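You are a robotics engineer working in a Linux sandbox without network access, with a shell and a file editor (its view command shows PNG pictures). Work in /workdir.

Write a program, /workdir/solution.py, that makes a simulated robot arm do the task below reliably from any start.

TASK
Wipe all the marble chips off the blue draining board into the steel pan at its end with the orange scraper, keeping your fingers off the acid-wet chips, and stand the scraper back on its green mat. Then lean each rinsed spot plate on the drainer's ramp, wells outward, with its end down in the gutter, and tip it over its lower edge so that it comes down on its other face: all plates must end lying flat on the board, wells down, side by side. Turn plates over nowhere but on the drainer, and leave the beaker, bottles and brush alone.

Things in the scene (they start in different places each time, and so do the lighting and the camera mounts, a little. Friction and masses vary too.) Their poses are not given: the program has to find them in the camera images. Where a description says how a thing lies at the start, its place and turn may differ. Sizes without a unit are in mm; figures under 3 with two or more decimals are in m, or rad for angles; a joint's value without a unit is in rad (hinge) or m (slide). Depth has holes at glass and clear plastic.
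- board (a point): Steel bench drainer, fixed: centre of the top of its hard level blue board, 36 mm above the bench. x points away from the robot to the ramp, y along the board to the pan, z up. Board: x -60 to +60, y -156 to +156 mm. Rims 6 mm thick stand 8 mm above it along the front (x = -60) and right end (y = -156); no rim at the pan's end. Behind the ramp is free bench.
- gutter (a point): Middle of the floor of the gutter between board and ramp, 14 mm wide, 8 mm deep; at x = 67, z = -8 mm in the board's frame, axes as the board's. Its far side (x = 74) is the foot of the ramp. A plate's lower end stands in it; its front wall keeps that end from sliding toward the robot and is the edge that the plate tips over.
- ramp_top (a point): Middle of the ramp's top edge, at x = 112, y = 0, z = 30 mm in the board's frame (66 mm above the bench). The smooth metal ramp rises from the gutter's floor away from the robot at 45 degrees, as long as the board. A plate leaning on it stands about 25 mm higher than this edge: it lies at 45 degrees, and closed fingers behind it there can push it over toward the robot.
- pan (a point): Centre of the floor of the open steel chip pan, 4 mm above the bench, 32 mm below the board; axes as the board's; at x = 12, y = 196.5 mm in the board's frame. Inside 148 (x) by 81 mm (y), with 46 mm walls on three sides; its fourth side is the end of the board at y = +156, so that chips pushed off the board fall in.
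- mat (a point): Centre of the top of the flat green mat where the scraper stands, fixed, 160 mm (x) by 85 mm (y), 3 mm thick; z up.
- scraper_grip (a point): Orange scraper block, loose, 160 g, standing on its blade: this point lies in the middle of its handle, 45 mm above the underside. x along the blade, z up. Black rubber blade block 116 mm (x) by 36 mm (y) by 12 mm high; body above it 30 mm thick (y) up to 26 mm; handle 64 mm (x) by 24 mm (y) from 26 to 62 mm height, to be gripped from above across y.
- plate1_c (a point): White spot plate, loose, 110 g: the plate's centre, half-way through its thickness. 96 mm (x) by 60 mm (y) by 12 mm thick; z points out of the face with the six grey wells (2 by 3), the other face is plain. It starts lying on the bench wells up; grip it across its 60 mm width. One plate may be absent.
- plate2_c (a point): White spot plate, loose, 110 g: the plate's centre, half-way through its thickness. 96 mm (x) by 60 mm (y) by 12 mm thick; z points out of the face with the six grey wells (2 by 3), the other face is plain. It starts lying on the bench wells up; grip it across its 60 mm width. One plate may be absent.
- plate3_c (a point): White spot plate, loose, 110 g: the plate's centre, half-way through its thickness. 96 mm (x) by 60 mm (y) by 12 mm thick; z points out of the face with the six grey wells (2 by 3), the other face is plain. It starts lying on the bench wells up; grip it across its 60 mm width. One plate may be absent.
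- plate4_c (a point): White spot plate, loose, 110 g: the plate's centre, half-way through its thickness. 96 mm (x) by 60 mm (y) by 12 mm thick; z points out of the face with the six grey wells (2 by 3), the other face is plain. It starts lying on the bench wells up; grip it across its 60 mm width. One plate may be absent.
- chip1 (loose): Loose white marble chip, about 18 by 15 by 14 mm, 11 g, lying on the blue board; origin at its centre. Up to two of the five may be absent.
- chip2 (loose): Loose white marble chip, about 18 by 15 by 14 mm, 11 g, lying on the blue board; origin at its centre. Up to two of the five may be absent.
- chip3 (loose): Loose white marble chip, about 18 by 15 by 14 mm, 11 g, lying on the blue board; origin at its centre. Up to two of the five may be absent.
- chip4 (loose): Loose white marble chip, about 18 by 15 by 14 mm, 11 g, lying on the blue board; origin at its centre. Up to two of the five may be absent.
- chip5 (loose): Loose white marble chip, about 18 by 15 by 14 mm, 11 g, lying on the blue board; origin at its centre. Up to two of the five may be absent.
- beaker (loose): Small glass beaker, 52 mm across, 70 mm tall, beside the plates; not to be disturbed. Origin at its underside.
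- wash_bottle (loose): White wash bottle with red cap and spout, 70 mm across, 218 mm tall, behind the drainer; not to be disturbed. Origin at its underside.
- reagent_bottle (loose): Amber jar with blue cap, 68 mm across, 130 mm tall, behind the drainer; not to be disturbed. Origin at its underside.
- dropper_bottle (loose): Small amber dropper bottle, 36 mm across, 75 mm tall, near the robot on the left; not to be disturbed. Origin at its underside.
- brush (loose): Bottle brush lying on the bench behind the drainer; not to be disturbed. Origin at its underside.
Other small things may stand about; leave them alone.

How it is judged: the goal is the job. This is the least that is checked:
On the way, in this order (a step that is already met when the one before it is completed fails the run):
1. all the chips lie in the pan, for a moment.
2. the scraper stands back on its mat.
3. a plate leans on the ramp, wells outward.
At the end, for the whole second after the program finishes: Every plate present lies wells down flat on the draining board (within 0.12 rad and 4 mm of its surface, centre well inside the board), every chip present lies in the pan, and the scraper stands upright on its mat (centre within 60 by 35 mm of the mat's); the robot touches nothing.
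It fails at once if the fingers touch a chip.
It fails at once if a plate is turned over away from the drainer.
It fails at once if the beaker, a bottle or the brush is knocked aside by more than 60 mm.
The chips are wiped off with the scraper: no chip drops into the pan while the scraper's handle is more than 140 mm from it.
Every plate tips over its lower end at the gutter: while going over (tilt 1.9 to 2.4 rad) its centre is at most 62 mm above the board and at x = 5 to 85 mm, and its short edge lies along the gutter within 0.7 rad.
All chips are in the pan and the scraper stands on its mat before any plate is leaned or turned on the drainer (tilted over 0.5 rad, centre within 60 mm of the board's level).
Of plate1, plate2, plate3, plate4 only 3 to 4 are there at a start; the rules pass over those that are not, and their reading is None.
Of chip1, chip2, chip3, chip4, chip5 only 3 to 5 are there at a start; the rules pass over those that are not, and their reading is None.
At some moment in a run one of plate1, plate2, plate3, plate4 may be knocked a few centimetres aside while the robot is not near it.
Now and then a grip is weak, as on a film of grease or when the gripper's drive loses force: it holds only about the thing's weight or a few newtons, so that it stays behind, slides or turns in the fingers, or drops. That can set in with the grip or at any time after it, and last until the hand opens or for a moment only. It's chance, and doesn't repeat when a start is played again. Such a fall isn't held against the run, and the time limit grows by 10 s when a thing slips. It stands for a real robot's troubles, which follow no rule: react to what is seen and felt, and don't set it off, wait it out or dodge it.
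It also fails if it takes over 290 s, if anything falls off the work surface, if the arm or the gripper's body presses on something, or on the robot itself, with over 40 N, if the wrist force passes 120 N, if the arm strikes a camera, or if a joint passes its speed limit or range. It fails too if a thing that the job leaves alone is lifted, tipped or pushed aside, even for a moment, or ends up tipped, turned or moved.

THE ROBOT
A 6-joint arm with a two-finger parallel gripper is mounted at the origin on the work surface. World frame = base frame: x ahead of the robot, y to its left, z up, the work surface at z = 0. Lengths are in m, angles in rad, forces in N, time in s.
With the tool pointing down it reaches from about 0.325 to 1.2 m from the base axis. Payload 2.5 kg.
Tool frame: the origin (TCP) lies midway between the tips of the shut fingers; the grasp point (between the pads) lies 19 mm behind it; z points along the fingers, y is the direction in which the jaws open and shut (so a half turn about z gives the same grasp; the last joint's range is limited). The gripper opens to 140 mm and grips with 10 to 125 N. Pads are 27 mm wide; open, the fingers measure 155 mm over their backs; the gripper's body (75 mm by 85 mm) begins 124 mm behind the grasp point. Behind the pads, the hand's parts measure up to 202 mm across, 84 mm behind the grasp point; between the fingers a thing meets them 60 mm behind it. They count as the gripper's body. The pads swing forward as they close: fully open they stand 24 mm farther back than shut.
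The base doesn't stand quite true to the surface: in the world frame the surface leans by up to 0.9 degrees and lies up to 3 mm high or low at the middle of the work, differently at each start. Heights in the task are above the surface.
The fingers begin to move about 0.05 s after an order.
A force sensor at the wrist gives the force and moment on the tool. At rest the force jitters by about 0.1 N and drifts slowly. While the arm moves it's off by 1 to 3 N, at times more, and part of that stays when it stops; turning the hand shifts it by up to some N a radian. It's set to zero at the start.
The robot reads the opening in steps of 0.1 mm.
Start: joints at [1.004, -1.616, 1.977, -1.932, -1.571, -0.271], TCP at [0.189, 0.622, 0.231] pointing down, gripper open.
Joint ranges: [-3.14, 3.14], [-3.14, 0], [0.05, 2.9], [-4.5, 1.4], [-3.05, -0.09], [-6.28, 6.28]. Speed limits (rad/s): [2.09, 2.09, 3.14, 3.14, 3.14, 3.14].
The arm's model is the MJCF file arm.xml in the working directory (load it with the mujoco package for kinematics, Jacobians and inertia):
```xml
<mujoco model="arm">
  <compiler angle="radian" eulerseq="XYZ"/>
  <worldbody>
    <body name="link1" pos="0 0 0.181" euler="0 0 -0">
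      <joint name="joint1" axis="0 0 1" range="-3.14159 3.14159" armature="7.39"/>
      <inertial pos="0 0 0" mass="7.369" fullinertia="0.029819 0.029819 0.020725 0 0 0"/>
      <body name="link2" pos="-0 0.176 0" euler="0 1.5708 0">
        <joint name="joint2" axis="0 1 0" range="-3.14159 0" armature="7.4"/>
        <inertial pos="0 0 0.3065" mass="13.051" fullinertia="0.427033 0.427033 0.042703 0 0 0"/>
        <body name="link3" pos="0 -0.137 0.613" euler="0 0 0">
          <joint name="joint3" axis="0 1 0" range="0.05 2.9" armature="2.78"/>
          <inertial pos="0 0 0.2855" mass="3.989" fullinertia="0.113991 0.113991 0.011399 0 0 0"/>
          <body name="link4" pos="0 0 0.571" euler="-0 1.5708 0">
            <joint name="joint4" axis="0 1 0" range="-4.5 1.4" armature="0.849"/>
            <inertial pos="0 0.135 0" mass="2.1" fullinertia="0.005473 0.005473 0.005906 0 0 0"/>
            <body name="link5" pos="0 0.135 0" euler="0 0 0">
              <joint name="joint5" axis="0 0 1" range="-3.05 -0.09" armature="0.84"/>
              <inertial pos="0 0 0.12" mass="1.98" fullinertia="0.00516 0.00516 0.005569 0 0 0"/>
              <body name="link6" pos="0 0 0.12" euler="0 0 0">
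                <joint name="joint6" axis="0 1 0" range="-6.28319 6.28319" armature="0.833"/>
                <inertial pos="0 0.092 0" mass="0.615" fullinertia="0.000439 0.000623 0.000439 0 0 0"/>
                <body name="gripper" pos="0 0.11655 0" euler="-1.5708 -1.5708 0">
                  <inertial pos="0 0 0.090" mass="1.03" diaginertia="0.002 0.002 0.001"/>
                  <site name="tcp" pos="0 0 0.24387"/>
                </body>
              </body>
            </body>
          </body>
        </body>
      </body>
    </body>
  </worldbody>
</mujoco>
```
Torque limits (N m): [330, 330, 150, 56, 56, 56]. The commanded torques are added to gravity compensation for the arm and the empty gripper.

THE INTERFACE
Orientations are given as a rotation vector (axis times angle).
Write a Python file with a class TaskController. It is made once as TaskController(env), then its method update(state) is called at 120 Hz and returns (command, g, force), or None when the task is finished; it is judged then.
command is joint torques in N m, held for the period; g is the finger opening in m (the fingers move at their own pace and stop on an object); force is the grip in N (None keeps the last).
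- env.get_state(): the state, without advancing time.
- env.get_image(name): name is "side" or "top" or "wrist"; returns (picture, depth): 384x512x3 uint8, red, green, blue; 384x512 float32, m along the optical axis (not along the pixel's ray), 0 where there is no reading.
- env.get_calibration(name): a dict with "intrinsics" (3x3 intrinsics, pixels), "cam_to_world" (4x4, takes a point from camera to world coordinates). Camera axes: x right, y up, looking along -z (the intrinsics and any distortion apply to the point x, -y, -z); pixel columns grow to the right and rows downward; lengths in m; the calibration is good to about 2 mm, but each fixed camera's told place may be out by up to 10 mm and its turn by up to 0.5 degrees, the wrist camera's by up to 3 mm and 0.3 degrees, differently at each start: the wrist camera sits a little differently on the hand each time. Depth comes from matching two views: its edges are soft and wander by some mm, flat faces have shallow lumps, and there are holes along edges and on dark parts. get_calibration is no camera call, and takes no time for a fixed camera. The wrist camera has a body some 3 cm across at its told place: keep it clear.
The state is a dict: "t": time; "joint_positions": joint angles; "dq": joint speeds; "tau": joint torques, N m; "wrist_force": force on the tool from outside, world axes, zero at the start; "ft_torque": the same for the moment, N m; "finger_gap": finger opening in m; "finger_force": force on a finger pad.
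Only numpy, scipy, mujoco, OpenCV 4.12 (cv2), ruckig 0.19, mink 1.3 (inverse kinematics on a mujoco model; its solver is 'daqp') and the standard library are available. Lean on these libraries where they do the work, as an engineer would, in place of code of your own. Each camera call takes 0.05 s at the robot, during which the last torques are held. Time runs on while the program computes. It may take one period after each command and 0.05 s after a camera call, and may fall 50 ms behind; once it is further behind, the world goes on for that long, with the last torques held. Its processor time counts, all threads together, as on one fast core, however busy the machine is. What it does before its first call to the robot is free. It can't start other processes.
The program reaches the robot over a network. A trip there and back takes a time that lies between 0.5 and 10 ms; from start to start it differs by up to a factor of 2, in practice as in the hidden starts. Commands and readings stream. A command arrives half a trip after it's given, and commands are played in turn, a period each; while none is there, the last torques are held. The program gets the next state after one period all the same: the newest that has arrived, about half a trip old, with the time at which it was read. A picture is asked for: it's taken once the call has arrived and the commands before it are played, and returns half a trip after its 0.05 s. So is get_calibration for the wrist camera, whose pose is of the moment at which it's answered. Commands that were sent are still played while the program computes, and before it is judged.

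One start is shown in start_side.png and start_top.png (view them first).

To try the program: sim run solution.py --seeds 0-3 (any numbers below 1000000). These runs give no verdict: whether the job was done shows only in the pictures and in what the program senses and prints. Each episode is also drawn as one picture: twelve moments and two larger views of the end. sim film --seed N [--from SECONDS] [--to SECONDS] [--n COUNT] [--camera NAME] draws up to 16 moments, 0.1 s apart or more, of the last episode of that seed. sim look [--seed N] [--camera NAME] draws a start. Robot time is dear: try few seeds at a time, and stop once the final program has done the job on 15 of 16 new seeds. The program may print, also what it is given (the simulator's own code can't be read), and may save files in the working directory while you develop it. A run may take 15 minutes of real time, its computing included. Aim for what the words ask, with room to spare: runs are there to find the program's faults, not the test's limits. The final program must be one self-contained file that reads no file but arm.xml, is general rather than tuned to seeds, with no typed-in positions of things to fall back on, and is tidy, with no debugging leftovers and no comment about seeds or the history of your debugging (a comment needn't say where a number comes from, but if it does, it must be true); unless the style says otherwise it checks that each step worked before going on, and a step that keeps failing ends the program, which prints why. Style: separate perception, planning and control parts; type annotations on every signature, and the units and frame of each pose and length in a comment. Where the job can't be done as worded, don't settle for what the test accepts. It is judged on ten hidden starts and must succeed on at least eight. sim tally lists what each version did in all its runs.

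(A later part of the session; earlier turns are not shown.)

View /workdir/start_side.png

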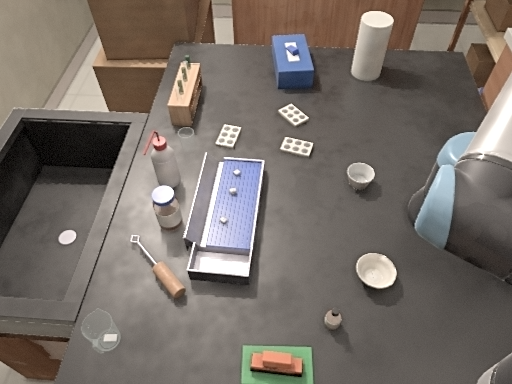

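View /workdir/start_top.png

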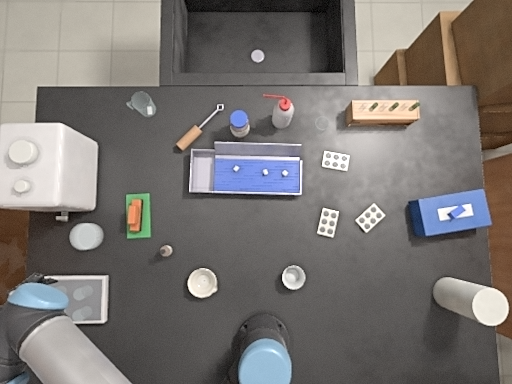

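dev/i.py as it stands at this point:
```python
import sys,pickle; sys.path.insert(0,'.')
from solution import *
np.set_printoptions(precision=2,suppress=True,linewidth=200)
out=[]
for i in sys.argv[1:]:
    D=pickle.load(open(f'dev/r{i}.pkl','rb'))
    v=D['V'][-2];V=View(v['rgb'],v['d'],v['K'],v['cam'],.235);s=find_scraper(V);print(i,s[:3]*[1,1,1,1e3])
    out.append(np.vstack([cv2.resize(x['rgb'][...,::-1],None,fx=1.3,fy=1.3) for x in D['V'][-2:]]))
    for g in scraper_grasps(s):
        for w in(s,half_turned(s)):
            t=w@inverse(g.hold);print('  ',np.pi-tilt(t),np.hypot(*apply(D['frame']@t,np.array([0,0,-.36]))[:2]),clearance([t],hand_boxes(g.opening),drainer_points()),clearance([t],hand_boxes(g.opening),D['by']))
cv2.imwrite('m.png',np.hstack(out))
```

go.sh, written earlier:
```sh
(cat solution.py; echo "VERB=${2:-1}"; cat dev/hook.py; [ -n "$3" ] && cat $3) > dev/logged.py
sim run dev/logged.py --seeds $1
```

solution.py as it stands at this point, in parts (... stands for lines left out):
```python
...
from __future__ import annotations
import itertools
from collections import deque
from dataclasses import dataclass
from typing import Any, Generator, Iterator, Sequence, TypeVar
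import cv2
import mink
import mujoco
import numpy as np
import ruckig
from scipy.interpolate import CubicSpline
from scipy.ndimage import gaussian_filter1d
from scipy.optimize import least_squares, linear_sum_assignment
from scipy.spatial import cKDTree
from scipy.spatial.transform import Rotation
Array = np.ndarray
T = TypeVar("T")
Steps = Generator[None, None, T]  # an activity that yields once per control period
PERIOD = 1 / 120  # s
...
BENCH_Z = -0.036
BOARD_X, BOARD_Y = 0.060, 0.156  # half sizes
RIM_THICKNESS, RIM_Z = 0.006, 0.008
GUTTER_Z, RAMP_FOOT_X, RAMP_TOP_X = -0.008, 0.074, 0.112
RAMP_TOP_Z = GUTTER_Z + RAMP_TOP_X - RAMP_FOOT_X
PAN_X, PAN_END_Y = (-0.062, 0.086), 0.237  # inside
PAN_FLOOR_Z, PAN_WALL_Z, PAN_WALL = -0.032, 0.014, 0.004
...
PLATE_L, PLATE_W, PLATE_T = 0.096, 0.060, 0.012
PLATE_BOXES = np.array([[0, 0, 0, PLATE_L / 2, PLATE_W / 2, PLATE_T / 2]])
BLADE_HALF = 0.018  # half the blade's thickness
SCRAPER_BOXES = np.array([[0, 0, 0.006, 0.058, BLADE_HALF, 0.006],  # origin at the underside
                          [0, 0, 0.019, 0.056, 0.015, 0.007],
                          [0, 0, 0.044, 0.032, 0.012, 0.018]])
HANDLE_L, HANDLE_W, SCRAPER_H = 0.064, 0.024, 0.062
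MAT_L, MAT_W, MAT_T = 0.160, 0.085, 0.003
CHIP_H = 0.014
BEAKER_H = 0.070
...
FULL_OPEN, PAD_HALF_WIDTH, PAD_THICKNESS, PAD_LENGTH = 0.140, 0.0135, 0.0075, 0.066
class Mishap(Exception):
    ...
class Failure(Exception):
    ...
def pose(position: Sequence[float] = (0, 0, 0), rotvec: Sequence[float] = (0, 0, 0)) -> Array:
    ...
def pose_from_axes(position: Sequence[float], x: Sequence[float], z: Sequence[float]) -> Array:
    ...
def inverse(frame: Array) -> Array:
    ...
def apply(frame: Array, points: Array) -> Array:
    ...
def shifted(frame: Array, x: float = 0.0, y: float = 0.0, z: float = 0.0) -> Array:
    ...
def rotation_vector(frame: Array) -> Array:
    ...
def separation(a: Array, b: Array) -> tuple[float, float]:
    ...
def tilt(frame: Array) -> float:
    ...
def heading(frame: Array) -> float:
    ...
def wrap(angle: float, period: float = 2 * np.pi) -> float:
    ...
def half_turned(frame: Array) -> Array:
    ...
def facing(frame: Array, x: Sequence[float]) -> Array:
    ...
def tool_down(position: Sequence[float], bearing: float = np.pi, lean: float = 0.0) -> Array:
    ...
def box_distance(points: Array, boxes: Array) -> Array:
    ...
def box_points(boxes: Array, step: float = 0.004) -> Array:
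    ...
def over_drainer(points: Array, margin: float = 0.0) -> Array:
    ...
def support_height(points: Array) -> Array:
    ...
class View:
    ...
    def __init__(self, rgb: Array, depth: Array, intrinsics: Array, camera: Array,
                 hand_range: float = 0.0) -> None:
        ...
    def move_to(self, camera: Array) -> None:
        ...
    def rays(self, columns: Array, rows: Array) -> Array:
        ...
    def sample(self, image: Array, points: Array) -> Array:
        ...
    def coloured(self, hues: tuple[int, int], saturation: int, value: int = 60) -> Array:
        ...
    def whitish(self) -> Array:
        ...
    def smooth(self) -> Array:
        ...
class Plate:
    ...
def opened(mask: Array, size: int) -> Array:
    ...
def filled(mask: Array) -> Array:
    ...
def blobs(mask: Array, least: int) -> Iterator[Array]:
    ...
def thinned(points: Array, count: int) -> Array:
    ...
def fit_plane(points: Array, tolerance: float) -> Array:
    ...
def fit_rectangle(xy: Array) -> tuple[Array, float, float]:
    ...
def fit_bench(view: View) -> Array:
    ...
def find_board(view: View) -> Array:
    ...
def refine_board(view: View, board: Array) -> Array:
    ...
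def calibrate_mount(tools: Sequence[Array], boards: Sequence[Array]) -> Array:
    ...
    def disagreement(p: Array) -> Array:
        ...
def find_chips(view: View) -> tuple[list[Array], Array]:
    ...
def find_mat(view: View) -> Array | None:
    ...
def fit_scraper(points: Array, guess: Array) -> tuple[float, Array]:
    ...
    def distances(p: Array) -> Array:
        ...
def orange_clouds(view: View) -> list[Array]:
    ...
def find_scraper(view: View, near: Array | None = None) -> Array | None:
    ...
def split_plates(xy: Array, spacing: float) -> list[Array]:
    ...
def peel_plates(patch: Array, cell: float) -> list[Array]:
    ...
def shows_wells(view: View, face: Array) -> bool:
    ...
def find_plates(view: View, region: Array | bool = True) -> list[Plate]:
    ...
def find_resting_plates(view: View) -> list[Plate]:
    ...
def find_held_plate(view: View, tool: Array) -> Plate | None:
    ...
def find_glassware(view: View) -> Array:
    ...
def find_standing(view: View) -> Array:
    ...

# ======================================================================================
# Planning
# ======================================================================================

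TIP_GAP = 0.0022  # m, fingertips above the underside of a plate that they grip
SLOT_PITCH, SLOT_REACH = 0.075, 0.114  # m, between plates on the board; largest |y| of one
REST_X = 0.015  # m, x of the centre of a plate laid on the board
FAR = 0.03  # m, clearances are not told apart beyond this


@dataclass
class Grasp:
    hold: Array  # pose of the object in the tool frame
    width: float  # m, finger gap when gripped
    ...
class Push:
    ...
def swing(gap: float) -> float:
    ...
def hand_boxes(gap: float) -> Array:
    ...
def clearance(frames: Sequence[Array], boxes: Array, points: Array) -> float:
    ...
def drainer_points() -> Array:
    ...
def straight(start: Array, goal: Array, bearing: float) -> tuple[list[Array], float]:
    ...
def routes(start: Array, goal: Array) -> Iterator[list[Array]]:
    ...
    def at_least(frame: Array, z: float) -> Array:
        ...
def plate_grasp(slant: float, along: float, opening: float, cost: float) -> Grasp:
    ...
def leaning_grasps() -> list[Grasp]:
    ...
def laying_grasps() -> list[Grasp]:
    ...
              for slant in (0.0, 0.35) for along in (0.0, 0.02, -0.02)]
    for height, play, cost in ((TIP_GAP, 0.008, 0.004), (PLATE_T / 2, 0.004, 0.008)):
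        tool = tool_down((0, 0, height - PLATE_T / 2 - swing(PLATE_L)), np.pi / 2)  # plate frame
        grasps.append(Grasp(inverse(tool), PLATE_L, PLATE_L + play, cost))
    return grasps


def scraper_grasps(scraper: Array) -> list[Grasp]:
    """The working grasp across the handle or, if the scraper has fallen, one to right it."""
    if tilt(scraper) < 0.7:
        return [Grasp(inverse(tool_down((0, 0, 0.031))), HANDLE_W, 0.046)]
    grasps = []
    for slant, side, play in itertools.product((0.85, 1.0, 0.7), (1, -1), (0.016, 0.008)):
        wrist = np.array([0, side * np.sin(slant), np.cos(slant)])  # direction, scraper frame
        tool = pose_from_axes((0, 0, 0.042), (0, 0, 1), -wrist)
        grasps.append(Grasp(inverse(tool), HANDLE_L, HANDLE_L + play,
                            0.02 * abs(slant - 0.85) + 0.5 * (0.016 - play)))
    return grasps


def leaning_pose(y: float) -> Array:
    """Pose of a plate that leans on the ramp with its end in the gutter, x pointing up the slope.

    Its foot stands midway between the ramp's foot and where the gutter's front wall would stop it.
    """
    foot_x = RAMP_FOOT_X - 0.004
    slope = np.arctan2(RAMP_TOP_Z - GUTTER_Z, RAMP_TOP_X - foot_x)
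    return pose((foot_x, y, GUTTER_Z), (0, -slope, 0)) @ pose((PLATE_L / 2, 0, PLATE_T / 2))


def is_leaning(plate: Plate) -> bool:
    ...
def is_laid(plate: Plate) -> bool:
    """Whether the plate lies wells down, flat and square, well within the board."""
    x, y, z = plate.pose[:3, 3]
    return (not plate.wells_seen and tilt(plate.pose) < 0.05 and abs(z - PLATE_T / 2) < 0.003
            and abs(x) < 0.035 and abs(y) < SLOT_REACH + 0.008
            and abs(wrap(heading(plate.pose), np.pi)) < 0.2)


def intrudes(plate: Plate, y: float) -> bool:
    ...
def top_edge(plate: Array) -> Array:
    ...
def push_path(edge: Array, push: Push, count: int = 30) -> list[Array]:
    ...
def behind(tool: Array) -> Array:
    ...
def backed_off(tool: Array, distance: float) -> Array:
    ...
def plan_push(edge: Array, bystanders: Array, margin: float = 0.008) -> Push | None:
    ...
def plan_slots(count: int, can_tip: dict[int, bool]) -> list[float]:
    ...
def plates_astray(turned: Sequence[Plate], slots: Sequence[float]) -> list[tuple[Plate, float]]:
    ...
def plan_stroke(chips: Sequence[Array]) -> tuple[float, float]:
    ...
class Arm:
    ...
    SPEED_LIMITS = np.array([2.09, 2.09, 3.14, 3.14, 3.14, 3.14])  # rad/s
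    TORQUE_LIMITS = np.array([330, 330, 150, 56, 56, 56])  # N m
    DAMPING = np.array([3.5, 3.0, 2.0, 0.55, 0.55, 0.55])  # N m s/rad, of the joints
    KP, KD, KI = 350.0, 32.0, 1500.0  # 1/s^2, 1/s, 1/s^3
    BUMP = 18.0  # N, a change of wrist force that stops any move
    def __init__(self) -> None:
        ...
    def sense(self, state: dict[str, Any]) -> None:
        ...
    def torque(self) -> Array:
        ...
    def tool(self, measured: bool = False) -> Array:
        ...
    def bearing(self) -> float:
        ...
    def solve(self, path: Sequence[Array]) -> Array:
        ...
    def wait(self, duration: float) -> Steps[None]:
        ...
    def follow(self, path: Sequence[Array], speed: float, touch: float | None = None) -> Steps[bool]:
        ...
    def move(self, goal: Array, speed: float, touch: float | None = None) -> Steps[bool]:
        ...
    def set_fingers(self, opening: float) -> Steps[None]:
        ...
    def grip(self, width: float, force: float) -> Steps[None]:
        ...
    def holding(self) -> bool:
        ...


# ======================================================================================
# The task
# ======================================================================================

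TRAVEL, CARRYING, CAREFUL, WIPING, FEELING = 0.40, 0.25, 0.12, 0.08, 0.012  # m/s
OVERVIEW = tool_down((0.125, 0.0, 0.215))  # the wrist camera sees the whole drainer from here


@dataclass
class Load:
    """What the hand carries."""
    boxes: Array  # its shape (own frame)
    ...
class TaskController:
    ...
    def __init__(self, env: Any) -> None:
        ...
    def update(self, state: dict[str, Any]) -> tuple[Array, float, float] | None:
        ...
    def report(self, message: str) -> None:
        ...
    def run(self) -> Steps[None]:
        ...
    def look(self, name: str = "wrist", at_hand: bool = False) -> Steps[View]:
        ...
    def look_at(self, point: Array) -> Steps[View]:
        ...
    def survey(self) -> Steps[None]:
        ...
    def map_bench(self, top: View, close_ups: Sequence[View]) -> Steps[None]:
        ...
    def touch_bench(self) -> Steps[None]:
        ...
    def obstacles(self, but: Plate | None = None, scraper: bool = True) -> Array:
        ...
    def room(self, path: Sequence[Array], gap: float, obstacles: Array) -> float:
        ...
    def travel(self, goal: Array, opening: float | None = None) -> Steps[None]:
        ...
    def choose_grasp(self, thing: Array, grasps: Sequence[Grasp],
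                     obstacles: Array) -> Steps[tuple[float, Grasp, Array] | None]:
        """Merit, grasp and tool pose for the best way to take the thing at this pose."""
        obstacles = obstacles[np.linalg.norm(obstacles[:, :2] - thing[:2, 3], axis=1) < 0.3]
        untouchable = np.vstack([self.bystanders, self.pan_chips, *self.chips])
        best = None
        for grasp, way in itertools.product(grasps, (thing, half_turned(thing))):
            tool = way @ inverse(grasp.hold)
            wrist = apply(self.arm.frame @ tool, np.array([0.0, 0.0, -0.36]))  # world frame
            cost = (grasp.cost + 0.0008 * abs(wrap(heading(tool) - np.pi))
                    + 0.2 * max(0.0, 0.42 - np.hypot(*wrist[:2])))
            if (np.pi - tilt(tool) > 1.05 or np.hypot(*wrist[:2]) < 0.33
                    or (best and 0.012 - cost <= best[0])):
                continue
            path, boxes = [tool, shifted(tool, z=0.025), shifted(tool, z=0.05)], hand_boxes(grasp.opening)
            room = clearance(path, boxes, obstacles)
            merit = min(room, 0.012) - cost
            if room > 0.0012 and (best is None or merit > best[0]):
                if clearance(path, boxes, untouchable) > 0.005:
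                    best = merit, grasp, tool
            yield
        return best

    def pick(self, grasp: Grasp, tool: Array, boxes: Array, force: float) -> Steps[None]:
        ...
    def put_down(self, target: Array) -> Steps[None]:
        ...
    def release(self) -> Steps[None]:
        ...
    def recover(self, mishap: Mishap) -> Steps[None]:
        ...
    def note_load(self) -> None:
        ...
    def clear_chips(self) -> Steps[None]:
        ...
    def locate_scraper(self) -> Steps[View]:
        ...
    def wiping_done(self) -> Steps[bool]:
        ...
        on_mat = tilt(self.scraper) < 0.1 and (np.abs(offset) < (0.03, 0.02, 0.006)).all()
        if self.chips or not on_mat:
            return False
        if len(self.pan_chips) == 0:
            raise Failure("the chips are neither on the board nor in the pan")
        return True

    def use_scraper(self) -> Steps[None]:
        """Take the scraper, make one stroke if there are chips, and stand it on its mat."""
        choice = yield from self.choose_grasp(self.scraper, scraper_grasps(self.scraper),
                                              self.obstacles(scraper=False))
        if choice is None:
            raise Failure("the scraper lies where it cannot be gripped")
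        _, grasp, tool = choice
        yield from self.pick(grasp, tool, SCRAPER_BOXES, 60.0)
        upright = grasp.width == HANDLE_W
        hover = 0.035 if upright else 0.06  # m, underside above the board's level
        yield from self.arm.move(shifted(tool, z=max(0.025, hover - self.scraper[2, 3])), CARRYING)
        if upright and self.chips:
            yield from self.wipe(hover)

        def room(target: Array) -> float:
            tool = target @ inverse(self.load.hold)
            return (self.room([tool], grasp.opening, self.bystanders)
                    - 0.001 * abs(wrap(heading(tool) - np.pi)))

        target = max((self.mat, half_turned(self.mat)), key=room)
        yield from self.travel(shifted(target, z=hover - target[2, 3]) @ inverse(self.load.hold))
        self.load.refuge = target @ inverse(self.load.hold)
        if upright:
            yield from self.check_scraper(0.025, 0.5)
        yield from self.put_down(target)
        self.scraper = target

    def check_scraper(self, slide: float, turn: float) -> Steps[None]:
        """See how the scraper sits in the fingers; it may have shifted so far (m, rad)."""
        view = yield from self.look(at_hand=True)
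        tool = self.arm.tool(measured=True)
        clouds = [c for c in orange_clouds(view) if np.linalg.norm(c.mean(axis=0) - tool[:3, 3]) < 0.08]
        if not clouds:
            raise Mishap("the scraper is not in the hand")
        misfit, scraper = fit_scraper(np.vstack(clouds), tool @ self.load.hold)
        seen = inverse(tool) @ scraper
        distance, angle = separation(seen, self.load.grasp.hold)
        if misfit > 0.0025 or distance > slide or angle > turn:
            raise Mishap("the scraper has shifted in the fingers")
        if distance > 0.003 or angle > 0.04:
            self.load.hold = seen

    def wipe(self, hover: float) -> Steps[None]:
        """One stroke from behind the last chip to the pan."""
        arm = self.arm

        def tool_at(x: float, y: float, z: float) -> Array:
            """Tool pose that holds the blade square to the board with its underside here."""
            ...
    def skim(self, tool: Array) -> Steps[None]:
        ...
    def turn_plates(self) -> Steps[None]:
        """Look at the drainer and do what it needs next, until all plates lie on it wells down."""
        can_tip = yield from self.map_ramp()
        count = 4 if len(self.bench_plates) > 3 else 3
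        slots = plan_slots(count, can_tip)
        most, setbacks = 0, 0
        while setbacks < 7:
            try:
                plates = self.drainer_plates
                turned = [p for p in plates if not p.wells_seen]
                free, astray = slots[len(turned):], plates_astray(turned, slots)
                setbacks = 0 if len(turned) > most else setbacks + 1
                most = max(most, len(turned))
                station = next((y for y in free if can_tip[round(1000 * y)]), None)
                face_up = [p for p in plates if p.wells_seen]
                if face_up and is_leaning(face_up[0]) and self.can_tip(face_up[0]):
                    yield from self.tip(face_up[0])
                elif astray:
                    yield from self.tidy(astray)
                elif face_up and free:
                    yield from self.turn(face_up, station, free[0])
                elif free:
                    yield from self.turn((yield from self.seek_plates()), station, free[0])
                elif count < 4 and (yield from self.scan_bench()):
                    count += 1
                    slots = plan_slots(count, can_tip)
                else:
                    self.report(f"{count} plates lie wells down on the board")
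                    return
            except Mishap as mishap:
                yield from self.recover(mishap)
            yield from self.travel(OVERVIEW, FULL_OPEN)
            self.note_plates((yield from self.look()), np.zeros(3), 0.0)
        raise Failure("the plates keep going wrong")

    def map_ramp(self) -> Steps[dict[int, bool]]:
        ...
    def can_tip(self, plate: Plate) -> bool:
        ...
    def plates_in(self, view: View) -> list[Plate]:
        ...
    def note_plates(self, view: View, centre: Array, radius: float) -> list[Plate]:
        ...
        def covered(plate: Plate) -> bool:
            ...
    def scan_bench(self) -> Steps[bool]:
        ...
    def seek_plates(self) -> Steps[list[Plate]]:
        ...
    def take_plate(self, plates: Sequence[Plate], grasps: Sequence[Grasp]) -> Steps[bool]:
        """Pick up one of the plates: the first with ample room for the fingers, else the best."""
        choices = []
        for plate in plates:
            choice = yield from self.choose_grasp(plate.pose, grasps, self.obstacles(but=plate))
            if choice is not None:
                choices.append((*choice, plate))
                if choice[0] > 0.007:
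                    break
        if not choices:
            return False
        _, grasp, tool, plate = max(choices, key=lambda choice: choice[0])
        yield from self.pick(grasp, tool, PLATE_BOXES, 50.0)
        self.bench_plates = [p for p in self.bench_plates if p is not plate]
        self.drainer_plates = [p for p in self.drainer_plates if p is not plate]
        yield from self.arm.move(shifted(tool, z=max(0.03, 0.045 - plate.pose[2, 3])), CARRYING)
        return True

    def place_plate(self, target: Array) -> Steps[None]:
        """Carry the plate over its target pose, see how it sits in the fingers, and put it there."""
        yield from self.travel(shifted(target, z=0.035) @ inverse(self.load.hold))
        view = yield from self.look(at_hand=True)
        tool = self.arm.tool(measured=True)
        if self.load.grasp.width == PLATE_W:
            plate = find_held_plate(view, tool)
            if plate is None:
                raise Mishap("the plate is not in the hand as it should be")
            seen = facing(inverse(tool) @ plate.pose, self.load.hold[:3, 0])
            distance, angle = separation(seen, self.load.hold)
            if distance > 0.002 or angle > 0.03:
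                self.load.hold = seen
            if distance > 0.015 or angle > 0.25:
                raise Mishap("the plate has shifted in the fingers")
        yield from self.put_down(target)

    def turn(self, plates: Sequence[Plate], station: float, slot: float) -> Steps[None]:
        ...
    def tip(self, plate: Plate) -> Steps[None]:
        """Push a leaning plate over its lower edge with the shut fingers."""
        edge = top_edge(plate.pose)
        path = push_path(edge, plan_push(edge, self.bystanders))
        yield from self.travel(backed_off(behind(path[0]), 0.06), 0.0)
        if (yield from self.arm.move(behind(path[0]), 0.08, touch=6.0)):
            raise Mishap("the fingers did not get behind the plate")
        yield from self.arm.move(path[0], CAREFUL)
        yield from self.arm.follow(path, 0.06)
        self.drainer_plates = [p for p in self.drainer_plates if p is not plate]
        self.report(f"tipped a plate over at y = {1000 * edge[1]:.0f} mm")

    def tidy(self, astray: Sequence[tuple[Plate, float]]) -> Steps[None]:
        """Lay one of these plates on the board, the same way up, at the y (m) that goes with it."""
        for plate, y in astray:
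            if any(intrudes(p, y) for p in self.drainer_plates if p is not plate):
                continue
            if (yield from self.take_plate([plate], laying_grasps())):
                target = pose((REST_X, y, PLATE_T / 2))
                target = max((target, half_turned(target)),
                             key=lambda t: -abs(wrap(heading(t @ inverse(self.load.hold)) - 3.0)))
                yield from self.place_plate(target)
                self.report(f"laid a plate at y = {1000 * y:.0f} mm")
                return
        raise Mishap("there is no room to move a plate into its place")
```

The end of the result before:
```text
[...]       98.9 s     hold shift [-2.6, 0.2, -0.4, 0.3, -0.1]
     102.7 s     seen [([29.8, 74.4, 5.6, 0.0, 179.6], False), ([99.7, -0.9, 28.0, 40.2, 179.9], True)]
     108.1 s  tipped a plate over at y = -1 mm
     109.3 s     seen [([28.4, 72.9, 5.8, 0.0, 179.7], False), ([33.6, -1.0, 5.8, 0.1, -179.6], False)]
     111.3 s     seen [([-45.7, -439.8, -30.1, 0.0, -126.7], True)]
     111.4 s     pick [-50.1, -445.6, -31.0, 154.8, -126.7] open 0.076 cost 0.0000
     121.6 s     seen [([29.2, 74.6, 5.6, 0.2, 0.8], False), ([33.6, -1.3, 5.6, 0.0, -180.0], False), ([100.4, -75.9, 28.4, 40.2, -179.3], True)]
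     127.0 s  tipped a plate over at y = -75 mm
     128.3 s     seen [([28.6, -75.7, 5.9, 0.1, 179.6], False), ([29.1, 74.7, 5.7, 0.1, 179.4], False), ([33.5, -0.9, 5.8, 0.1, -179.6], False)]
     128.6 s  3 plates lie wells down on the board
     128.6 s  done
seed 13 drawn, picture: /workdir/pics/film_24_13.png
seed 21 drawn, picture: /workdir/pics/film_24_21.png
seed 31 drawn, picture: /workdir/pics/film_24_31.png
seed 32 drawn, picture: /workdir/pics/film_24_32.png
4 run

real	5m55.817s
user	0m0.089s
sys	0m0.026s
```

```bash
cd /workdir; python dev/i.py 16095 71063 | head -70; python - <<'E'
import pickle,numpy as np
for i in(55380,43367):
    L=pickle.load(open(f'dev/r{i}.pkl','rb'))['L'];F=np.linalg.norm(L[:,13:16],axis=1);k=np.where(F>14)[0];print(i,[(round(L[j,0],1),round(F[j])) for j in k[::3]])
E
```

View /workdir/m.png

```text
16095 [[   0.66   -0.11   -0.74 -113.57]
 [  -0.75   -0.1    -0.66  153.2 ]
 [  -0.      0.99   -0.14  -15.08]]
   0.8641141894650621 0.21912878591097282 0.03 0.03
   2.5641078188831132 0.2872764929669767 0.03 0.03
   0.8641141894650621 0.21912878591097282 0.03 0.03
   2.5641078188831132 0.2872764929669767 0.03 0.03
   2.5641078188831132 0.2872764929669767 0.03 0.03
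   0.8641141894650621 0.21912878591097282 0.03 0.03
   2.5641078188831132 0.2872764929669767 0.03 0.03
   0.8641141894650621 0.21912878591097282 0.03 0.03
   0.7141149896566898 0.25457201650223854 0.03 0.03
   2.7141060578290506 0.33259035576275287 0.03 0.03
   0.7141149896566898 0.25457201650223854 0.03 0.03
   2.7141060578290506 0.33259035576275287 0.03 0.03
   2.7141060578290506 0.33259035576275287 0.03 0.03
   0.7141149896566898 0.25457201650223854 0.03 0.03
   2.7141060578290506 0.33259035576275287 0.03 0.03
   0.7141149896566898 0.25457201650223854 0.03 0.03
   1.0141135721781946 0.19013298000433115 0.03 0.03
   2.414108916797112 0.24686597135134192 0.03 0.03
   1.0141135721781946 0.19013298000433115 0.03 0.03
   2.414108916797112 0.24686597135134192 0.03 0.03
   2.414108916797112 0.24686597135134192 0.03 0.03
   1.0141135721781946 0.19013298000433115 0.03 0.03
   2.414108916797112 0.24686597135134192 0.03 0.03
   1.0141135721781946 0.19013298000433115 0.03 0.03
71063 [[  0.82  -0.03  -0.58 -88.36]
 [  0.03   1.    -0.01 150.18]
 [  0.58  -0.01   0.82  -1.49]]
   0.6132412265914229 0.3209411357588672 0.03 0.03
   0.6132412265914229 0.3209411357588672 0.03 0.03
55380 [(np.float64(11.4), 16), (np.float64(11.4), 15), (np.float64(43.5), 18), (np.float64(52.5), 20), (np.float64(68.6), 15), (np.float64(78.2), 36), (np.float64(86.1), 35), (np.float64(90.3), 59), (np.float64(90.3), 24), (np.float64(101.9), 53), (np.float64(120.7), 34), (np.float64(139.0), 32)]
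43367 [(np.float64(11.3), 17), (np.float64(16.3), 26), (np.float64(20.6), 41), (np.float64(50.4), 38), (np.float64(69.3), 34), (np.float64(80.8), 21), (np.float64(114.3), 34)]
```

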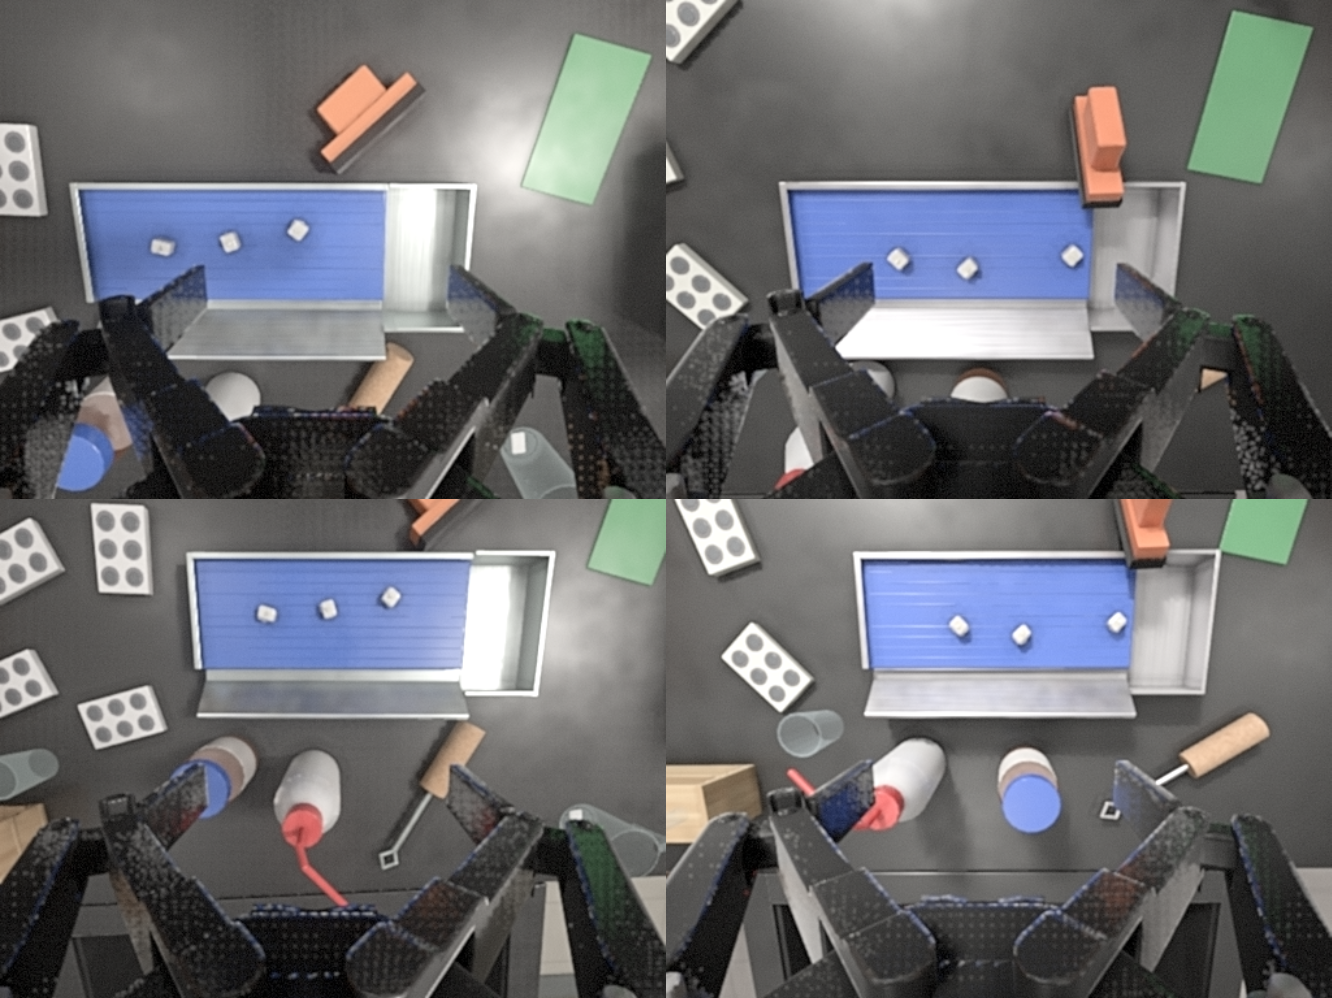

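```bash
cd /workdir; python - <<'E'
exec(open('dev/ed.py').read())
rep("REST_X = 0.015  # m, x of the centre of a plate laid on the board\n","REST_X = 0.008  # m, x of the centre of a plate laid on the board\nMAX_SLANT = 1.05  # rad, of the tool from pointing straight down\n")
between("def scraper_grasps","def leaning_pose",'''WIPING_GRASP = Grasp(inverse(tool_down((0, 0, 0.031))), HANDLE_W, 0.046)


def standing_grasps() -> list[Grasp]:
    """Grasps across the handle: the one for wiping, and slanted ones for a propped-up scraper."""
    return [WIPING_GRASP] + [
        Grasp(inverse(tool_down((0, 0, 0.038), lean=lean)), HANDLE_W, 0.046, 0.012)
        for lean in (0.5, -0.5)]


def fallen_grasps(slants: Sequence[float]) -> list[Grasp]:
    """Grasps along the handle of a scraper on its side, at these angles (rad) from its z axis."""
    grasps = []
    for slant, side, play in itertools.product(slants, (1, -1), (0.016, 0.008)):
        wrist = np.array([0, side * np.sin(slant), np.cos(slant)])  # direction, scraper frame
        tool = pose_from_axes((0, 0, 0.042), (0, 0, 1), -wrist)
        grasps.append(Grasp(inverse(tool), HANDLE_L, HANDLE_L + play,
                            0.02 * abs(slant - slants[0]) + 0.5 * (0.016 - play)))
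    return grasps


RIGHTING_GRASPS = fallen_grasps((0.85, 1.0, 0.7))  # from these it can be stood up
TURNING_GRASPS = fallen_grasps((1.6,))  # from these it can only be laid another way round


''')
rep("np.pi - tilt(tool) > 1.05","np.pi - tilt(tool) > MAX_SLANT")
between('''    def use_scraper''',"    def check_scraper",'''    def use_scraper(self) -> Steps[None]:
        """Take the scraper to its mat, by way of a stroke over the board if it is gripped for that."""
        obstacles = self.obstacles(scraper=False)
        for grasps in (standing_grasps(), RIGHTING_GRASPS, TURNING_GRASPS):
            choice = yield from self.choose_grasp(self.scraper, grasps, obstacles)
            if choice is not None:
                break
        else:
            raise Failure("the scraper lies where it cannot be gripped")
        _, grasp, tool = choice
        yield from self.pick(grasp, tool, SCRAPER_BOXES, 60.0)
        hover = 0.035 if grasp is WIPING_GRASP else 0.06  # m, z at which its underside is carried
        yield from self.arm.move(shifted(tool, z=max(0.03, hover - self.scraper[2, 3])), CARRYING)
        if grasp is WIPING_GRASP and self.chips:
            yield from self.wipe(hover)
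        if grasps is TURNING_GRASPS:
            target = yield from self.lying_place(obstacles)
        else:
            target = max((self.mat, half_turned(self.mat)), key=self.ease_of_placing)
        yield from self.travel(shifted(target, z=hover - target[2, 3]) @ inverse(self.load.hold))
        self.load.refuge = target @ inverse(self.load.hold)
        if grasp is WIPING_GRASP:
            yield from self.check_scraper(0.025, 0.5)
        yield from self.put_down(target)
        self.scraper = target

    def ease_of_placing(self, target: Array) -> float:
        """Clearance (m) with the load at this pose, less a little for turning the hand."""
        tool = target @ inverse(self.load.hold)
        return (self.room([tool], self.load.grasp.opening, self.bystanders)
                - 0.001 * abs(wrap(heading(tool) - 3.0)))

    def lying_place(self, obstacles: Array) -> Steps[Array]:
        """A pose on the mat, on the side it lies on now, from which the scraper can be righted."""
        side = -np.sign(self.load.hold[2, 1])
        lying = pose((0, side * 0.025, 0.021), (side * 1.71, 0, 0))  # on blade and handle edges
        for turn in (0, np.pi, np.pi / 2, -np.pi / 2):
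            place = self.mat @ pose(rotvec=(0, 0, turn)) @ lying
            if (yield from self.choose_grasp(place, RIGHTING_GRASPS, obstacles)) is not None:
                return place
        raise Failure("there is no room to stand the scraper up")

''')
rep('''        self.drainer_plates = [p for p in self.drainer_plates if p is not plate]
        yield from self.arm.move(shifted(tool, z=max(0.03, 0.045 - plate.pose[2, 3])), CARRYING)
''','''        self.drainer_plates = [p for p in self.drainer_plates if p is not plate]
''')
rep('''        yield from self.travel(shifted(target, z=0.035) @ inverse(self.load.hold))
''','''        lift = max(0.03, 0.045 - (self.arm.tool() @ self.load.hold)[2, 3])
        yield from self.arm.move(shifted(self.arm.tool(), z=lift), CARRYING)
        yield from self.travel(shifted(target, z=0.035) @ inverse(self.load.hold))
''')
between("                target = max((target, half_turned(target)),","                self.report(f\"laid",'''                yield from self.place_plate(max((target, half_turned(target)), key=self.ease_of_placing))
''')
s+='''
    def square_up(self, plates: Sequence[Plate]) -> Steps[None]:
        """Slide plates that overhang the gutter wholly onto the board, as far as there is room."""
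        for plate in sorted(plates, key=lambda p: -p.pose[1, 3]):
            if self.arm.state["t"] < LATE and (yield from self.take_plate([plate], laying_grasps())):
                target = facing(pose((REST_X, plate.pose[1, 3], PLATE_T / 2)),
                                (self.arm.tool() @ self.load.hold)[:3, 0])
                yield from self.put_down(target)
                self.drainer_plates.append(Plate(target, False))
'''
rep("OVERVIEW = ","LATE = 255.0  # s, after which nothing is begun that only makes the result neater\nOVERVIEW = ")
rep("        most, setbacks = 0, 0\n","        most, setbacks, squarings = 0, 0, 0\n")
rep('''                else:
                    self.report(f"{count} plates''','''                elif overhanging and squarings < 3:
                    squarings, setbacks = squarings + 1, 0
                    yield from self.square_up(overhanging)
                else:
                    self.report(f"{count} plates''')
rep('''                face_up = [p for p in plates if p.wells_seen]
''','''                face_up = [p for p in plates if p.wells_seen]
                overhanging = [p for p in turned if p.pose[0, 3] + PLATE_L / 2 > BOARD_X + 0.003]
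''')
rep("abs(x) < 0.035","abs(x) < 0.037")
save()
E
time bash dev/go.sh 13,31,17,33 1 dev/fault.py | grep -v "hold shift \[-*0.0, -*0.0\|release off" | cut -c1-230
```

```text
seed 13: ran (63.25 s, 0.42 s of it while the program computed)
  peaks (forces smoothed over 0.04 s; joint_speed as a share of its limit): {'wrist_N': 21.63, 'joint_speed': 0.6}
  printed:
    id 16095
    touch dz -0.6 board [562.4, 91.2, 36.0, 0.6, -3.2]
      12.2 s  found 3 chips and 4 plates
      13.8 s     pick [-111.4, 377.1, -1.7, 179.6, 170.0] open 0.046 cost 0.0000
      18.4 s  INJECT drop at [-80.7, 240.8, 35.0, 0.3, -7.3]
      19.1 s  the grip was lost; looking again
      22.4 s     pick [-154.0, 120.6, -20.9, 173.0, -159.3] open 0.08 cost 0.0000
      25.2 s  a finger came down on something; looking again
      25.5 s  the hand met something in its way
      29.2 s     pick [-154.6, 121.3, -21.1, 173.3, -160.2] open 0.08 cost 0.0000
      32.0 s  a finger came down on something; looking again
      32.1 s  the hand met something in its way
      35.9 s     pick [-155.5, 123.7, -21.1, 173.6, -160.1] open 0.08 cost 0.0000
      38.6 s  a finger came down on something; looking again
      38.8 s  the hand met something in its way
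      42.6 s     pick [-156.3, 126.0, -21.1, 173.5, -159.8] open 0.08 cost 0.0000
      45.4 s  a finger came down on something; looking again
      45.5 s  the hand met something in its way
      49.3 s     pick [-154.9, 120.4, -21.2, 173.6, -160.2] open 0.08 cost 0.0000
      53.5 s  the hand met something in its way; looking again
      58.1 s     pick [-154.4, 121.7, -21.1, 173.8, -159.8] open 0.08 cost 0.0000
      60.9 s  a finger came down on something; looking again
      62.0 s  giving up: the chips could not be wiped off and the scraper put back
seed 31: ran (52.25 s, 0.44 s of it while the program computed)
  peaks (forces smoothed over 0.04 s; joint_speed as a share of its limit): {'wrist_N': 11.29, 'joint_speed': 0.59}
  printed:
    id 71063
    touch dz -0.5 board [596.4, 9.4, 38.0, 0.9, -0.6]
      12.4 s  found 3 chips and 3 plates
      13.8 s     pick [-135.5, 313.2, -2.1, 179.5, 175.9] open 0.046 cost 0.0000
      18.4 s  INJECT drop at [-95.6, 194.6, 35.0, 0.4, -2.9]
      18.4 s  INJECT drop at [-95.0, 192.6, 35.0, 0.4, -2.9]
      19.1 s  the grip was lost; looking again
      22.4 s  the scraper is not in sight; looking again
      26.0 s  the scraper is not in sight; looking again
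      29.6 s  the scraper is not in sight; looking again
      33.2 s  the scraper is not in sight; looking again
      36.8 s  the scraper is not in sight; looking again
      41.7 s     pick [-103.7, 154.4, 32.4, 167.9, -179.4] open 0.046 cost 0.0120
      51.0 s  giving up: the chips could not be wiped off and the scraper put back
seed 17: ran (174.65 s, 1.23 s of it while the program computed)
  peaks (forces smoothed over 0.04 s; joint_speed as a share of its limit): {'wrist_N': 14.8, 'joint_speed': 0.6}
  printed:
    id 20071
    touch dz -1.2 board [566.2, 71.9, 37.7, 0.7, -1.8]
      12.5 s  found 3 chips and 4 plates
      14.0 s     pick [5.1, 344.7, -1.9, 179.6, -173.2] open 0.046 cost 0.0000
      20.7 s  INJECT drop at [2.0, -49.6, 24.2, 0.0, 0.0]
      22.6 s  the blade did not come down on the drainer; looking again
      26.3 s     pick [1.8, -49.9, 31.1, 179.7, -179.8] open 0.046 cost 0.0000
      32.8 s     skim [2.2, -49.9, 1.4, 0.0, 0.0]
      45.2 s  the chips are in the pan and the scraper is on its mat
    XXXXXXXXXXXXXX.........................XXXXXXXXX............................. [-0.114, 0.111, 0.036, -0.039]
      48.3 s     seen [([-181.1, -447.7, -29.5, 0.2, -146.5], True), ([-46.4, -254.4, -29.6, 0.1, 50.8], True), ([-36.3, -534.7, -29.6, 0.1, -59.0], True)]
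      48.3 s     pick [-40.1, -528.4, -30.5, 154.7, 121.0] open 0.076 cost 0.0000
      61.0 s     seen [([99.8, 110.5, 28.8, 39.8, -179.7], True)]
      66.4 s  tipped a plate over at y = 111 mm
      67.7 s     seen [([29.2, 110.2, 6.0, 0.2, 179.0], False), ([-48.6, -253.9, -29.8, 0.1, -129.7], True), ([69.4, -320.8, -29.9, 0.1, -72.4], True)]
      67.7 s     pick [29.2, 110.2, -1.0, 179.8, 179.0] open 0.067 cost 0.0000
      71.6 s  the grip was lost; looking again
      74.0 s     seen [([29.0, 109.3, 6.0, 0.2, -0.2], False), ([-47.8, -253.3, -29.7, 0.2, -130.2], True), ([69.7, -320.4, -30.0, 0.1, 108.5], True)]
      74.0 s     pick [29.0, 109.2, -1.0, 179.8, 179.8] open 0.067 cost 0.0000
      82.4 s  laid a plate at y = -114 mm
      83.9 s     seen [([8.2, -114.6, 6.0, 0.1, -1.3], False), ([-47.8, -253.6, -29.8, 0.1, -130.1], True), ([69.5, -320.4, -29.9, 0.2, 107.6], True)]
      85.5 s     seen [([-184.5, -448.9, -29.5, 0.2, -146.2], True), ([-47.0, -253.9, -29.6, 0.1, 49.9], True), ([70.2, -320.2, -29.8, 0.1, 109.4], True)]
      85.5 s     pick [-51.8, -259.5, -30.6, 154.8, -130.1] open 0.076 cost 0.0000
      92.1 s  INJECT drop at [101.6, 111.0, 63.4, 42.1, 0.0]
      94.6 s     seen [([7.4, -114.4, 6.1, 0.1, -0.3], False), ([16.7, 109.0, 6.3, 0.1, -0.1], True)]
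      94.6 s  the plate does not lean in the gutter as it should; looking again
      96.8 s     seen [([8.1, -114.4, 6.1, 0.2, 178.8], False), ([16.2, 108.1, 6.2, 0.1, 179.5], True), ([69.4, -321.0, -29.9, 0.2, 108.5], True)]
      96.9 s     pick [8.9, 108.1, 5.3, 154.8, 179.5] open 0.076 cost 0.0000
     106.0 s     seen [([7.3, -114.3, 6.1, 0.1, -0.3], False), ([98.8, 110.3, 28.0, 39.9, -179.8], True)]
     111.3 s  tipped a plate over at y = 110 mm
     112.7 s     seen [([7.1, -114.9, 6.0, 0.1, 179.0], False), ([28.8, 110.2, 6.0, 0.0, 0.6], False), ([69.6, -319.6, -29.9, 0.3, -71.9], True)]
     114.4 s     seen [([9.0, -114.8, 6.2, 0.0, 0.5], False), ([71.2, -320.7, -29.7, 0.2, 107.2], True)]
     114.4 s     pick [69.2, -314.3, -30.7, 154.9, -72.8] open 0.076 cost 0.0035
     126.5 s     seen [([7.3, -115.0, 6.1, 0.1, 179.2], False), ([28.5, 110.7, 6.2, 0.1, -0.2], False), ([99.5, 34.7, 28.6, 39.5, -0.4], True)]
     131.9 s  tipped a plate over at y = 34 mm
     133.2 s     seen [([8.2, -114.9, 6.0, 0.3, 178.2], False), ([28.6, 110.2, 6.0, 0.1, 0.7], False), ([27.0, 34.4, 6.0, 0.1, 179.4], False)]
     135.3 s     seen [([-183.6, -449.2, -29.5, 0.3, -145.3], True)]
     135.4 s     pick [-189.6, -453.3, -30.4, 154.6, -145.2] open 0.076 cost 0.0000
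     147.7 s     seen [([7.4, -114.5, 6.2, 0.1, 179.3], False), ([28.6, 111.0, 6.1, 0.1, -179.8], False), ([28.1, 35.2, 6.2, 0.1, 0.1], False), ([99.4, -39.6, 28.5, 40.0, -179.5], True)]
     153.1 s  tipped a plate over at y = -39 mm
     154.4 s     seen [([7.9, -115.3, 6.1, 0.1, -1.4], False), ([27.4, 110.2, 6.0, 0.1, 179.6], False), ([28.2, -39.3, 6.0, 0.1, 179.4], False), ([27.4, 35.7, 6.0, 0.1, -179.9], False)]
     154.5 s     pick [27.4, 110.1, -1.0, 179.9, 179.6] open 0.067 cost 0.0000
     160.6 s     pick [27.4, 35.7, -1.0, 179.9, -179.9] open 0.067 cost 0.0000
     166.3 s     pick [28.2, -39.4, -1.0, 179.9, 179.4] open 0.067 cost 0.0000
     173.3 s     seen [([7.1, -115.3, 6.0, 0.2, 178.8], False), ([8.6, 109.9, 6.0, 0.0, -179.7], False), ([7.1, -39.6, 6.0, 0.2, -179.0], False), ([8.8, 35.5, 6.0, 0.0, 0.5], False)]
     173.3 s  4 plates lie wells down on the board
     173.3 s  done
seed 33: ran (182.93 s, 1.18 s of it while the program computed)
  peaks (forces smoothed over 0.04 s; joint_speed as a share of its limit): {'wrist_N': 13.47, 'joint_speed': 0.6}
  printed:
    id 8609
    touch dz 0.2 board [557.2, 132.8, 34.4, 0.7, -3.4]
      12.2 s  found 3 chips and 4 plates
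      13.6 s     pick [-113.5, 325.3, -2.2, 179.3, -173.8] open 0.046 cost 0.0000
      18.7 s  INJECT drop at [-50.0, 81.2, 35.0, 0.3, 2.8]
      19.4 s  the grip was lost; looking again
      22.7 s     pick [-13.8, -23.8, 17.6, 128.0, -80.0] open 0.08 cost 0.0000
      38.2 s     pick [-100.7, 318.2, -2.2, 179.8, -175.6] open 0.046 cost 0.0000
      47.7 s     skim [2.1, -120.6, 1.1, 0.0, 0.0]
      60.9 s  the chips are in the pan and the scraper is on its mat
    XXXXXXXXXXXXXXXXXXXXXXXXXXXXXXXXXXXXXXXXX.................................... [-0.039, -0.114, 0.111, 0.036]
      64.3 s     seen [([-9.3, -366.1, -29.9, 0.1, -153.4], True), ([-4.8, -607.8, -29.9, 0.1, 135.2], True)]
      64.3 s     pick [0.4, -613.0, -30.8, 154.8, -44.7] open 0.076 cost 0.0000
      78.5 s     seen [([99.2, 109.1, 28.4, 40.2, 179.1], True)]
      83.8 s  tipped a plate over at y = 108 mm
      85.2 s     seen [([28.1, 109.7, 5.9, 0.0, -0.8], False), ([-10.9, -363.8, -29.9, 0.2, 25.7], True)]
      85.2 s     pick [28.1, 109.7, -1.1, 180.0, 179.2] open 0.067 cost 0.0000
      90.0 s  INJECT drop at [12.6, -4.8, 41.9, 0.0, -0.2]
      90.6 s  the plate is not in the hand as it should be; looking again
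      93.1 s     seen [([8.5, -31.9, 5.9, 0.1, 178.2], False), ([-10.7, -363.8, -29.9, 0.1, 26.7], True)]
      94.9 s     seen [([-9.0, -364.6, -29.9, 0.2, 27.4], True), ([91.5, -441.8, -29.8, 0.0, 15.3], True)]
      94.9 s     pick [-15.6, -367.9, -30.8, 154.8, -152.7] open 0.076 cost 0.0000
     101.2 s  INJECT drop at [79.4, 13.9, 62.9, 33.6, 5.6]
     101.8 s  the grip was lost; looking again
     104.2 s     seen [([9.0, -32.2, 5.9, 0.1, 178.0], False), ([14.4, 58.3, 6.1, 0.1, -179.3], True)]
     104.2 s     pick [7.0, 58.2, 5.2, 154.8, -179.4] open 0.076 cost 0.0000
     113.3 s     seen [([8.5, -31.9, 5.8, 0.1, 178.4], False), ([99.8, 110.9, 28.8, 40.1, 179.6], True)]
     118.7 s  tipped a plate over at y = 111 mm
     120.0 s     seen [([10.2, -31.2, 5.9, 0.1, 177.7], False), ([31.1, 110.6, 5.8, 0.2, 178.7], False)]
     120.0 s     pick [31.1, 110.5, -1.2, 179.8, 178.7] open 0.067 cost 0.0000
     128.5 s  laid a plate at y = -114 mm
     129.9 s     seen [([6.1, -114.0, 5.8, 0.0, -178.4], False), ([9.4, -32.0, 5.9, 0.0, 178.3], False)]
     131.9 s     seen [([91.9, -441.8, -29.9, 0.1, 14.8], True)]
     131.9 s     pick [84.8, -443.7, -30.8, 154.7, -165.2] open 0.076 cost 0.0000
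     144.3 s     seen [([5.8, -114.3, 5.7, 0.1, -178.0], False), ([8.2, -32.1, 5.8, 0.1, 178.5], False), ([99.3, 109.3, 28.4, 40.2, 179.7], True)]
     149.7 s  tipped a plate over at y = 109 mm
     151.0 s     seen [([5.7, -114.4, 5.8, 0.1, -177.7], False), ([9.7, -32.7, 5.9, 0.1, 177.9], False), ([30.5, 110.1, 5.9, 0.3, 178.7], False)]
     153.4 s     seen [([-191.3, -539.7, -29.8, 0.1, -103.4], True)]
     153.4 s     pick [-193.0, -546.8, -30.8, 154.8, -103.4] open 0.076 cost 0.0000
     166.3 s     seen [([6.2, -114.5, 5.7, 0.1, -178.8], False), ([8.9, -31.8, 5.8, 0.0, -1.1], False), ([30.7, 110.4, 5.8, 0.2, -0.3], False), ([100.1, 35.3, 29.0, 40.2, 179.6], True)]
     171.7 s  tipped a plate over at y = 35 mm
     173.0 s     seen [([6.4, -113.8, 5.8, 0.1, 1.4], False), ([8.4, -31.9, 5.9, 0.0, 177.8], False), ([30.1, 110.7, 5.9, 0.1, -0.8], False), ([31.0, 34.9, 5.9, 0.2, 179.9], False)]
     173.1 s     pick [30.1, 110.7, -1.1, 179.9, 179.2] open 0.067 cost 0.0000
     180.7 s     seen [([6.1, -114.3, 5.8, 0.3, -178.9], False), ([8.9, 110.5, 5.9, 0.1, 1.9], False), ([9.1, -31.1, 5.9, 0.1, 177.3], False), ([30.4, 35.1, 5.9, 0.1, -0.1], False)]
     181.1 s     seen [([6.7, -114.6, 5.9, 0.0, 0.1], False), ([8.6, 110.4, 5.9, 0.2, -179.6], False), ([9.4, -32.1, 5.9, 0.1, 177.3], False), ([31.4, 34.8, 5.9, 0.1, 179.4], False)]
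     181.5 s     seen [([6.0, -114.8, 5.9, 0.1, 2.6], False), ([8.4, 110.4, 5.8, 0.1, -179.8], False), ([8.6, -31.9, 5.9, 0.0, 178.1], False), ([31.6, 35.0, 5.9, 0.2, 179.4], False)]
     181.5 s  4 plates lie wells down on the board
     181.5 s  done
seed 13 drawn, picture: /workdir/pics/film_28_13.png
seed 17 drawn, picture: /workdir/pics/film_28_17.png
seed 31 drawn, picture: /workdir/pics/film_28_31.png
seed 33 drawn, picture: /workdir/pics/film_28_33.png
4 run

real	6m6.732s
user	0m0.082s
sys	0m0.027s
```

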